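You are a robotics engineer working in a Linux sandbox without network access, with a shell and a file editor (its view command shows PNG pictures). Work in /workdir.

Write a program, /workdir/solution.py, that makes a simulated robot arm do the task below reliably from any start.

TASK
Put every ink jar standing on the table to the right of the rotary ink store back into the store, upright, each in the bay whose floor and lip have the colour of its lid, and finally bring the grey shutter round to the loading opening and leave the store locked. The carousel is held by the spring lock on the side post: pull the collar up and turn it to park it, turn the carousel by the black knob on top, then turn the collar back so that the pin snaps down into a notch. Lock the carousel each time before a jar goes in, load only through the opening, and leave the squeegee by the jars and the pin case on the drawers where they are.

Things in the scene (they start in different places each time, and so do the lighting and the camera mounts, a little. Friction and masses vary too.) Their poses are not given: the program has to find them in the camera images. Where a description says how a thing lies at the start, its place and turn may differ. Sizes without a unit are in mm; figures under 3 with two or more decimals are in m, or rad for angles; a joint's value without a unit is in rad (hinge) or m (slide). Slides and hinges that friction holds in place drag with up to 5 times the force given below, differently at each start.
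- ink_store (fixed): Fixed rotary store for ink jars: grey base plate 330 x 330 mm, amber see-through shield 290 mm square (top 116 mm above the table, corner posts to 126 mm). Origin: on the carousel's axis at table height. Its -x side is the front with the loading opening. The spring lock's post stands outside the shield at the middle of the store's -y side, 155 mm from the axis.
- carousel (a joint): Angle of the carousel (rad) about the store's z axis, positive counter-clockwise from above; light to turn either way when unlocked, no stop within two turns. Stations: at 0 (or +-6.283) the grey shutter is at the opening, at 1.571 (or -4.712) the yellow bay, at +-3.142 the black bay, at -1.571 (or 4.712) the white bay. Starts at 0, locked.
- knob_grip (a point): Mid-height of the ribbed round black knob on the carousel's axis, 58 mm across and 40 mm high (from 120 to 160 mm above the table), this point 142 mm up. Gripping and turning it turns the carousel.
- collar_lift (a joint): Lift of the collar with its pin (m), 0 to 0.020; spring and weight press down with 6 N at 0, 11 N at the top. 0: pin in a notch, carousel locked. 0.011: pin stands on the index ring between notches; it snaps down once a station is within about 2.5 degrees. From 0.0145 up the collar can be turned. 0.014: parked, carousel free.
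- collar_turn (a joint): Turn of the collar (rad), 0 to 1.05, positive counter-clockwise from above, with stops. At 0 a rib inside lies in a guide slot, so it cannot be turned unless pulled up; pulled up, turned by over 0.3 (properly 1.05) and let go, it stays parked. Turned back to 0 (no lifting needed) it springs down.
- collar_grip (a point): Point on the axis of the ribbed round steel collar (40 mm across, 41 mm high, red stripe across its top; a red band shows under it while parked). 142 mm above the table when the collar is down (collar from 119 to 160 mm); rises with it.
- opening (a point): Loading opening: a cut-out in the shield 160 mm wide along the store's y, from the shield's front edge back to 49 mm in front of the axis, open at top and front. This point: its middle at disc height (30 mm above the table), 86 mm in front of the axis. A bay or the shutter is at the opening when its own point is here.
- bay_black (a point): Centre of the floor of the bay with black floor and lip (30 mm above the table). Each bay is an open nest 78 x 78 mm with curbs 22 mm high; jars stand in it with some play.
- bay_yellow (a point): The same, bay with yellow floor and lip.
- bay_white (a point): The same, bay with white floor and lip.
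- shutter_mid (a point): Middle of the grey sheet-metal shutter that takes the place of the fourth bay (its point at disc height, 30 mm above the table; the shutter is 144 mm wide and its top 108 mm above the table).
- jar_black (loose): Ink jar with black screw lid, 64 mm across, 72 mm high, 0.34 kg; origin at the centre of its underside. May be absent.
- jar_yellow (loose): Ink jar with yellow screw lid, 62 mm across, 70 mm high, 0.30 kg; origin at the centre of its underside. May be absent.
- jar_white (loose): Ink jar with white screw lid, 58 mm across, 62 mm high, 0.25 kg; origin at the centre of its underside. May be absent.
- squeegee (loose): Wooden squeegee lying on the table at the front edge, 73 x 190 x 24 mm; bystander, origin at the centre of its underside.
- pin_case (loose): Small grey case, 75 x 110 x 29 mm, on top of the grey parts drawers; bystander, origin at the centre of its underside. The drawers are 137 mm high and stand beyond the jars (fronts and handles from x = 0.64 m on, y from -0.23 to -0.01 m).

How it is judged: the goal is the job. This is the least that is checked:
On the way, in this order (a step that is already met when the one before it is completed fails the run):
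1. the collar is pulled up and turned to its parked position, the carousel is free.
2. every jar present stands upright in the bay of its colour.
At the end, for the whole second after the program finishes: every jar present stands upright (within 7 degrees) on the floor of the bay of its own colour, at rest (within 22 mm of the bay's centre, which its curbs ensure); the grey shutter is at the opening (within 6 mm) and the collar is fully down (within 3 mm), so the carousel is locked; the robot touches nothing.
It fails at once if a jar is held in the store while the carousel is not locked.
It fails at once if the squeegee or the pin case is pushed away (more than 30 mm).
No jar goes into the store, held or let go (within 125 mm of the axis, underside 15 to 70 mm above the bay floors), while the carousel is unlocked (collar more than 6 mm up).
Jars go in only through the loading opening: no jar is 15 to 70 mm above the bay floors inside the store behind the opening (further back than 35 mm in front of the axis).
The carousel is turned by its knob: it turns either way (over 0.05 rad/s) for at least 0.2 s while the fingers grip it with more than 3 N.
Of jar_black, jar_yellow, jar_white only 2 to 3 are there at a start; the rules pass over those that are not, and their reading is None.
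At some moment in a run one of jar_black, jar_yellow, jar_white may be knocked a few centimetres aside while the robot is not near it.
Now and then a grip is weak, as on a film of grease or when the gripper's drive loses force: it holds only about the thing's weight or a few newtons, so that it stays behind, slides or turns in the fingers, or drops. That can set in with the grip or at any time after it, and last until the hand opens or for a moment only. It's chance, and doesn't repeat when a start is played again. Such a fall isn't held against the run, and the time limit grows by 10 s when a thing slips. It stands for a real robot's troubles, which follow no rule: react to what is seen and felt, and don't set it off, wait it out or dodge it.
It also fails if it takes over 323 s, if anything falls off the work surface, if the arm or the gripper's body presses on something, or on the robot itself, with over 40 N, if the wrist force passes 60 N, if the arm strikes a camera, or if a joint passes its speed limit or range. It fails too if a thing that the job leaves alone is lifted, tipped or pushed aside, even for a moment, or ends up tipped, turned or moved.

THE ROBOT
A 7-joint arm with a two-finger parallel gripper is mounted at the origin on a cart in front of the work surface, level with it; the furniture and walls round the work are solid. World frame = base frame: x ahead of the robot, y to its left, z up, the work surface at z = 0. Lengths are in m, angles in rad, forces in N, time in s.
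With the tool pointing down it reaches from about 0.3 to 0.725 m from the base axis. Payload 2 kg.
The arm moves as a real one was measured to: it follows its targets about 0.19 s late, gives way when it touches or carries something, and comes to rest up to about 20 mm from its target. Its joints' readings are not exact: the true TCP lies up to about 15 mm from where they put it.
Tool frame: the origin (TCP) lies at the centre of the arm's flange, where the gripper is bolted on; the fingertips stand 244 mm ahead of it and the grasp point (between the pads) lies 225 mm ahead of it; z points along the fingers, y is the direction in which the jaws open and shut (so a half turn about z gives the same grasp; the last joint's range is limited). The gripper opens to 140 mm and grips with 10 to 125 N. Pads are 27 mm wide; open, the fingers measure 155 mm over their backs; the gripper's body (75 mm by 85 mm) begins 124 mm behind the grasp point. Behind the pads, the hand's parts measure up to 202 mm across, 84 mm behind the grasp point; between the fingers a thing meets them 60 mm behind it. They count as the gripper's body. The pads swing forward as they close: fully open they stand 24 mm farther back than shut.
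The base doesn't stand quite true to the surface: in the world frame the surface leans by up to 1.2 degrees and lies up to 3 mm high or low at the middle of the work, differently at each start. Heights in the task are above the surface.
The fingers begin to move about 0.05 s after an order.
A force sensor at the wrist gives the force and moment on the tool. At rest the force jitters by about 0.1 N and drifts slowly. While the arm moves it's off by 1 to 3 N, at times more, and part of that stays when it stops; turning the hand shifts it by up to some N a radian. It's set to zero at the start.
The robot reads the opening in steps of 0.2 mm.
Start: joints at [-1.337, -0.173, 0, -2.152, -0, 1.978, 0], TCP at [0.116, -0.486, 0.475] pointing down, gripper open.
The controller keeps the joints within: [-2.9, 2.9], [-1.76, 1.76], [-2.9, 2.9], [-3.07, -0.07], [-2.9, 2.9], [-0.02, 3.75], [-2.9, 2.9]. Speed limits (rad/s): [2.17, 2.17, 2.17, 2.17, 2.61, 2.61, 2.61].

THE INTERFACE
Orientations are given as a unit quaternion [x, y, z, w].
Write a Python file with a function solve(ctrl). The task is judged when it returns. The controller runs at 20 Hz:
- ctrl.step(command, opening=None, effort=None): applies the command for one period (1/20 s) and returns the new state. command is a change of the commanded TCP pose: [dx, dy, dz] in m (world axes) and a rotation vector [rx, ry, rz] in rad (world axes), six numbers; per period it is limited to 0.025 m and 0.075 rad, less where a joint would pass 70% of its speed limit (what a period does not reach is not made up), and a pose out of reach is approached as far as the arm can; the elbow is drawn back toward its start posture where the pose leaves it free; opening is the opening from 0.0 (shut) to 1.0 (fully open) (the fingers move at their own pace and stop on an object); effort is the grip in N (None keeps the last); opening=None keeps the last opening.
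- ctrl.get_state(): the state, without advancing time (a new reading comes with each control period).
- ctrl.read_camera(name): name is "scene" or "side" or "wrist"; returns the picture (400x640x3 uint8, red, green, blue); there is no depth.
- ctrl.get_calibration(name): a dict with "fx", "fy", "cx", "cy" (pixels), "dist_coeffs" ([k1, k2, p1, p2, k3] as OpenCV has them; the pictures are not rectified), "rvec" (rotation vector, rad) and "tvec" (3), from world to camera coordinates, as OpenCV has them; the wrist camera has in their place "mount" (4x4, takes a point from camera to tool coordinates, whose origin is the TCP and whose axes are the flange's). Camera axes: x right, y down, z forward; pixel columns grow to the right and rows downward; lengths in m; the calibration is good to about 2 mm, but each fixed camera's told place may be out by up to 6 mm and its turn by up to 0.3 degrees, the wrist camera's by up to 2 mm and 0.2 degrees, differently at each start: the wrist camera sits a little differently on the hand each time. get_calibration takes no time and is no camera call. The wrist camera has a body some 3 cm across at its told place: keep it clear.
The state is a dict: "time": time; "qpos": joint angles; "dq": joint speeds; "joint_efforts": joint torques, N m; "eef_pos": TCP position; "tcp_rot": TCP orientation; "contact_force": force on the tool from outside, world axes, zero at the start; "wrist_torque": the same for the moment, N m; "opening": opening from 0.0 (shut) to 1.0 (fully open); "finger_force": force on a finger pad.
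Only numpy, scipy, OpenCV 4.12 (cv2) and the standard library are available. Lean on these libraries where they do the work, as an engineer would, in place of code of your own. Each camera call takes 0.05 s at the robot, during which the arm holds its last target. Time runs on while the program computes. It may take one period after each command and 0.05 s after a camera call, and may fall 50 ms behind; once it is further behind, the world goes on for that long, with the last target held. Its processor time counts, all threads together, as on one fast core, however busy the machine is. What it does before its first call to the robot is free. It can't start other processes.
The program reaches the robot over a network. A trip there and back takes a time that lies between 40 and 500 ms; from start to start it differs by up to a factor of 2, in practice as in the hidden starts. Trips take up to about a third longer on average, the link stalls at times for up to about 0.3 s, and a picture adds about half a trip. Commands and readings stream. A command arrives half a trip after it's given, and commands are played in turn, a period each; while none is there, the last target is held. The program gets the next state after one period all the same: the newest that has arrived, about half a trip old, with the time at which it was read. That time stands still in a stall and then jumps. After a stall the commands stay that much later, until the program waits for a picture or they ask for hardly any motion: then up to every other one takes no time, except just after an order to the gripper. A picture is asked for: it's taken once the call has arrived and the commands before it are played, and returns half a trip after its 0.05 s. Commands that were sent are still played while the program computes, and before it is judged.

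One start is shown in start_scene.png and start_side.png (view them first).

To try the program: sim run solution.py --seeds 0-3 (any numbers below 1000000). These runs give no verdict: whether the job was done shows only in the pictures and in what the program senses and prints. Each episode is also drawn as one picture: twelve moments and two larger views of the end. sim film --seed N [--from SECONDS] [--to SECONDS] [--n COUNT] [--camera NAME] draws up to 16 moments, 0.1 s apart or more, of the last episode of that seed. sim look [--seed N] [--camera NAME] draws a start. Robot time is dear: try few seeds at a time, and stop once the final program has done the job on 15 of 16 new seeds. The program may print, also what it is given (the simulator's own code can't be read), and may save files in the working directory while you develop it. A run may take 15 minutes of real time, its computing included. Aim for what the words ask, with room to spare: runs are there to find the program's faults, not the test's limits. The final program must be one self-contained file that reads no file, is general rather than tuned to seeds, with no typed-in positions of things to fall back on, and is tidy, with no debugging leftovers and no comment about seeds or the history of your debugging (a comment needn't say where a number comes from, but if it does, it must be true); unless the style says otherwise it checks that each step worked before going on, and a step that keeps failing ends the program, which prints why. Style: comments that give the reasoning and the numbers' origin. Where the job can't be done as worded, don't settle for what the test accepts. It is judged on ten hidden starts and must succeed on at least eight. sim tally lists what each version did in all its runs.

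View /workdir/start_scene.png

View /workdir/start_side.png

```bash
cd /workdir; ls -la; sim --help; sim run --help; sim look --help; sim film --help; nproc; python3 -c "import matplotlib; print(matplotlib.__version__)"
```

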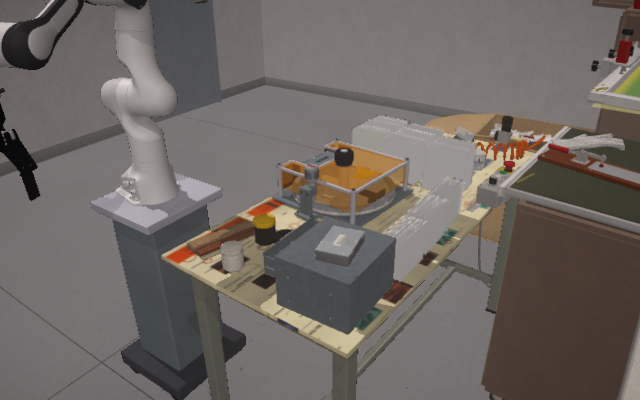

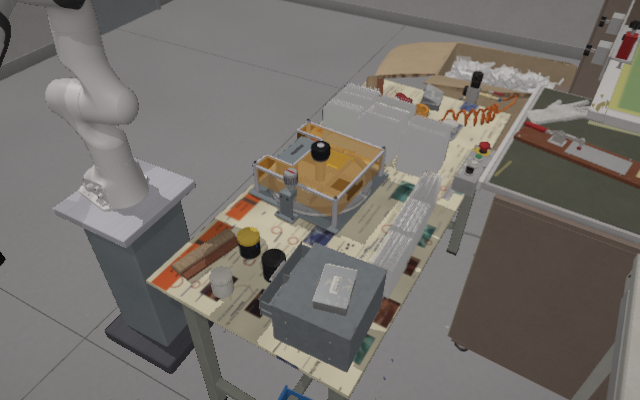

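```text
total 636
drwxr-xr-x  3 agent agent   4096 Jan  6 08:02 .
drwxr-xr-x 23 root  root    4096 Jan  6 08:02 ..
drwxr-xr-x  2 agent agent   4096 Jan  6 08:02 pics
-rw-r--r--  1 agent agent 314511 Jan  1  1970 start_scene.png
-rw-r--r--  1 agent agent 322664 Jan  1  1970 start_side.png
usage: sim [-h] {run,look,film,tally} ...

positional arguments:
  {run,look,film,tally}

options:
  -h, --help            show this help message and exit
usage: sim run [-h] [--seeds SEEDS] [--film] program

positional arguments:
  program

options:
  -h, --help     show this help message and exit
  --seeds SEEDS
  --film
usage: sim look [-h] [--seed SEED] [--camera CAMERA]

options:
  -h, --help       show this help message and exit
  --seed SEED
  --camera CAMERA
usage: sim film [-h] [--seed SEED] [--from START] [--to STOP] [--n N]
                [--camera CAMERA]

options:
  -h, --help       show this help message and exit
  --seed SEED
  --from START
  --to STOP
  --n N
  --camera CAMERA
4
Traceback (most recent call last):
  File "<string>", line 1, in <module>
    import matplotlib; print(matplotlib.__version__)
    ^^^^^^^^^^^^^^^^^
ModuleNotFoundError: No module named 'matplotlib'
```

```bash
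cd /workdir; for s in 0 1 2 3; do sim look --seed $s; done; sim look --seed 0 --camera wrist; ls -la pics; sim tally; python3 -c "import cv2,scipy,numpy,sys; print(cv2.__version__,scipy.__version__,numpy.__version__,sys.version)"
```

```text
picture: /workdir/pics/look_1.png
picture: /workdir/pics/look_2.png
picture: /workdir/pics/look_3.png
picture: /workdir/pics/look_4.png
picture: /workdir/pics/look_5.png
total 1608
drwxr-xr-x 2 agent agent   4096 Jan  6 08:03 .
drwxr-xr-x 3 agent agent   4096 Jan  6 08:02 ..
-rw-r--r-- 1 agent agent 317847 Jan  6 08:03 look_1.png
-rw-r--r-- 1 agent agent 326020 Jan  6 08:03 look_2.png
-rw-r--r-- 1 agent agent 327865 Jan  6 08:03 look_3.png
-rw-r--r-- 1 agent agent 326070 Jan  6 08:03 look_4.png
-rw-r--r-- 1 agent agent 329239 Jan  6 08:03 look_5.png
no runs yet
4.12.0 1.16.1 2.3.5 3.13.15 (main, Aug  5 2026, 12:25:43) [GCC 15.3.0]
```

```bash
cd /workdir; python3 -c "
import cv2,numpy as np
im=[cv2.imread(f'pics/look_{i}.png') for i in range(1,6)]
print([i.shape for i in im])
cv2.imwrite('m.png',np.vstack([np.hstack(im[:2]),np.hstack(im[2:4])]))
"
```

View /workdir/m.png

View /workdir/pics/look_5.png

```text
[(400, 640, 3), (400, 640, 3), (400, 640, 3), (400, 640, 3), (400, 640, 3)]
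```

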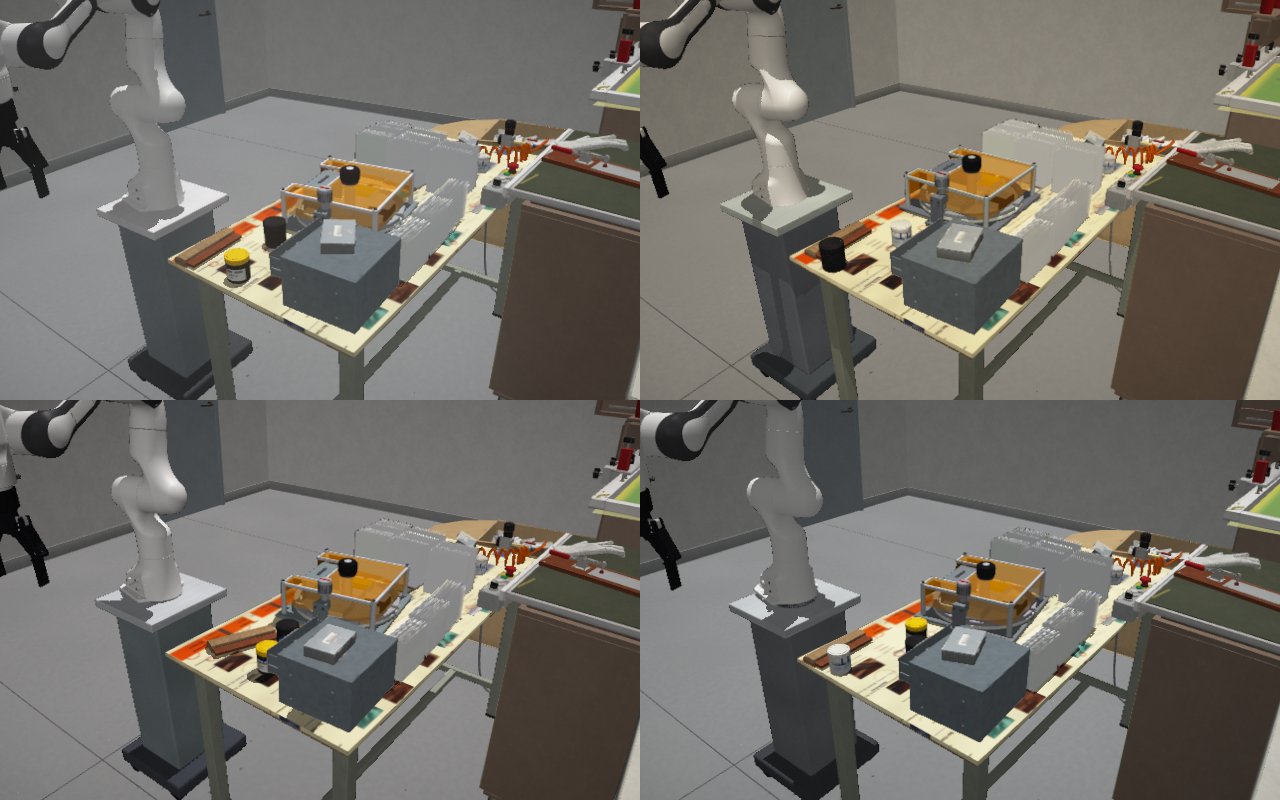

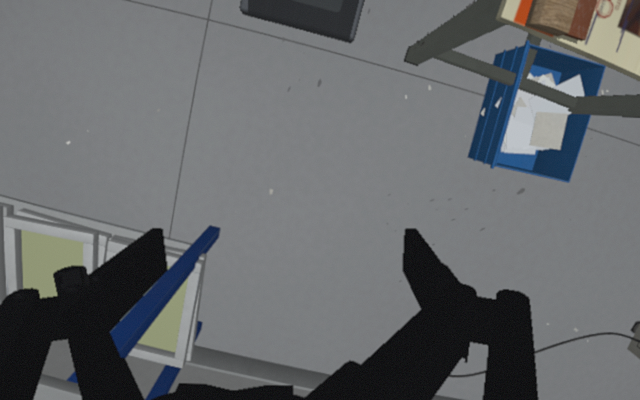

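```bash
cd /workdir; mkdir -p d; cat > e0.py <<'E'
import numpy as np, cv2
def solve(ctrl):
    np.set_printoptions(precision=4,suppress=True)
    for n in ("scene","side","wrist"): print(n,ctrl.get_calibration(n))
    print(ctrl.get_state())
    for i in range(3): print(ctrl.step([0]*6)['time'])
E
sim run e0.py --seeds 0
```

```text
seed 0: ran (1.49 s)
  peaks (forces smoothed over 0.04 s; joint_speed as a share of its limit): {'wrist_N': 0.07, 'joint_speed': 0.0}
  printed:
    scene {'fx': 509.52029531204045, 'fy': 509.52029531204045, 'cx': 320.0339424141431, 'cy': 201.81633302334998, 'dist_coeffs': array([-0.0845,  0.    ,  0.    ,  0.    ,  0.    ]), 'rvec': array([ 1.9437,  0.5948, -0.4029]), 'tvec': array([-0.5302,  0.0101,  1.6959])}
    side {'fx': 482.9242238012273, 'fy': 482.9242238012273, 'cx': 311.6645360903325, 'cy': 203.19302305088277, 'dist_coeffs': array([0.008, 0.   , 0.   , 0.   , 0.   ]), 'rvec': array([ 2.2526,  0.5779, -0.2699]), 'tvec': array([-0.5575, -0.0436,  1.529 ])}
    wrist {'fx': 365.18740896872293, 'fy': 365.18740896872293, 'cx': 324.3742176420369, 'cy': 195.83272114483526, 'dist_coeffs': array([-0.0746,  0.    ,  0.    ,  0.    ,  0.    ]), 'mount': array([[-0.0006,  0.9707,  0.2404, -0.0802],
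           [-1.    , -0.0006, -0.0004, -0.0245],
           [-0.0002, -0.2404,  0.9707,  0.0193],
           [ 0.    ,  0.    ,  0.    ,  1.    ]])}
    {'time': 0.0, 'qpos': array([-1.337 , -0.1706,  0.    , -2.1526, -0.    ,  1.9784,  0.    ]), 'dq': array([-0.0037, -0.0014, -0.003 ,  0.0002,  0.0015,  0.0052,  0.0004]), 'joint_efforts': array([ -0.0815, -25.9349,  -0.2497,  24.2558,   0.6491,   2.6573,
            -0.027 ]), 'eef_pos': array([ 0.1159, -0.4866,  0.4733]), 'tcp_rot': array([ 0.7847, -0.6198, -0.0014, -0.0011]), 'contact_force': array([0., 0., 0.]), 'wrist_torque': array([-0.0015, -0.001 , -0.0023]), 'finger_force': 0.0, 'opening': 0.9999428571428571}
    0.0083
    0.0583
    0.1083
seed 0 drawn, picture: /workdir/pics/film_1_0.png
1 run
```

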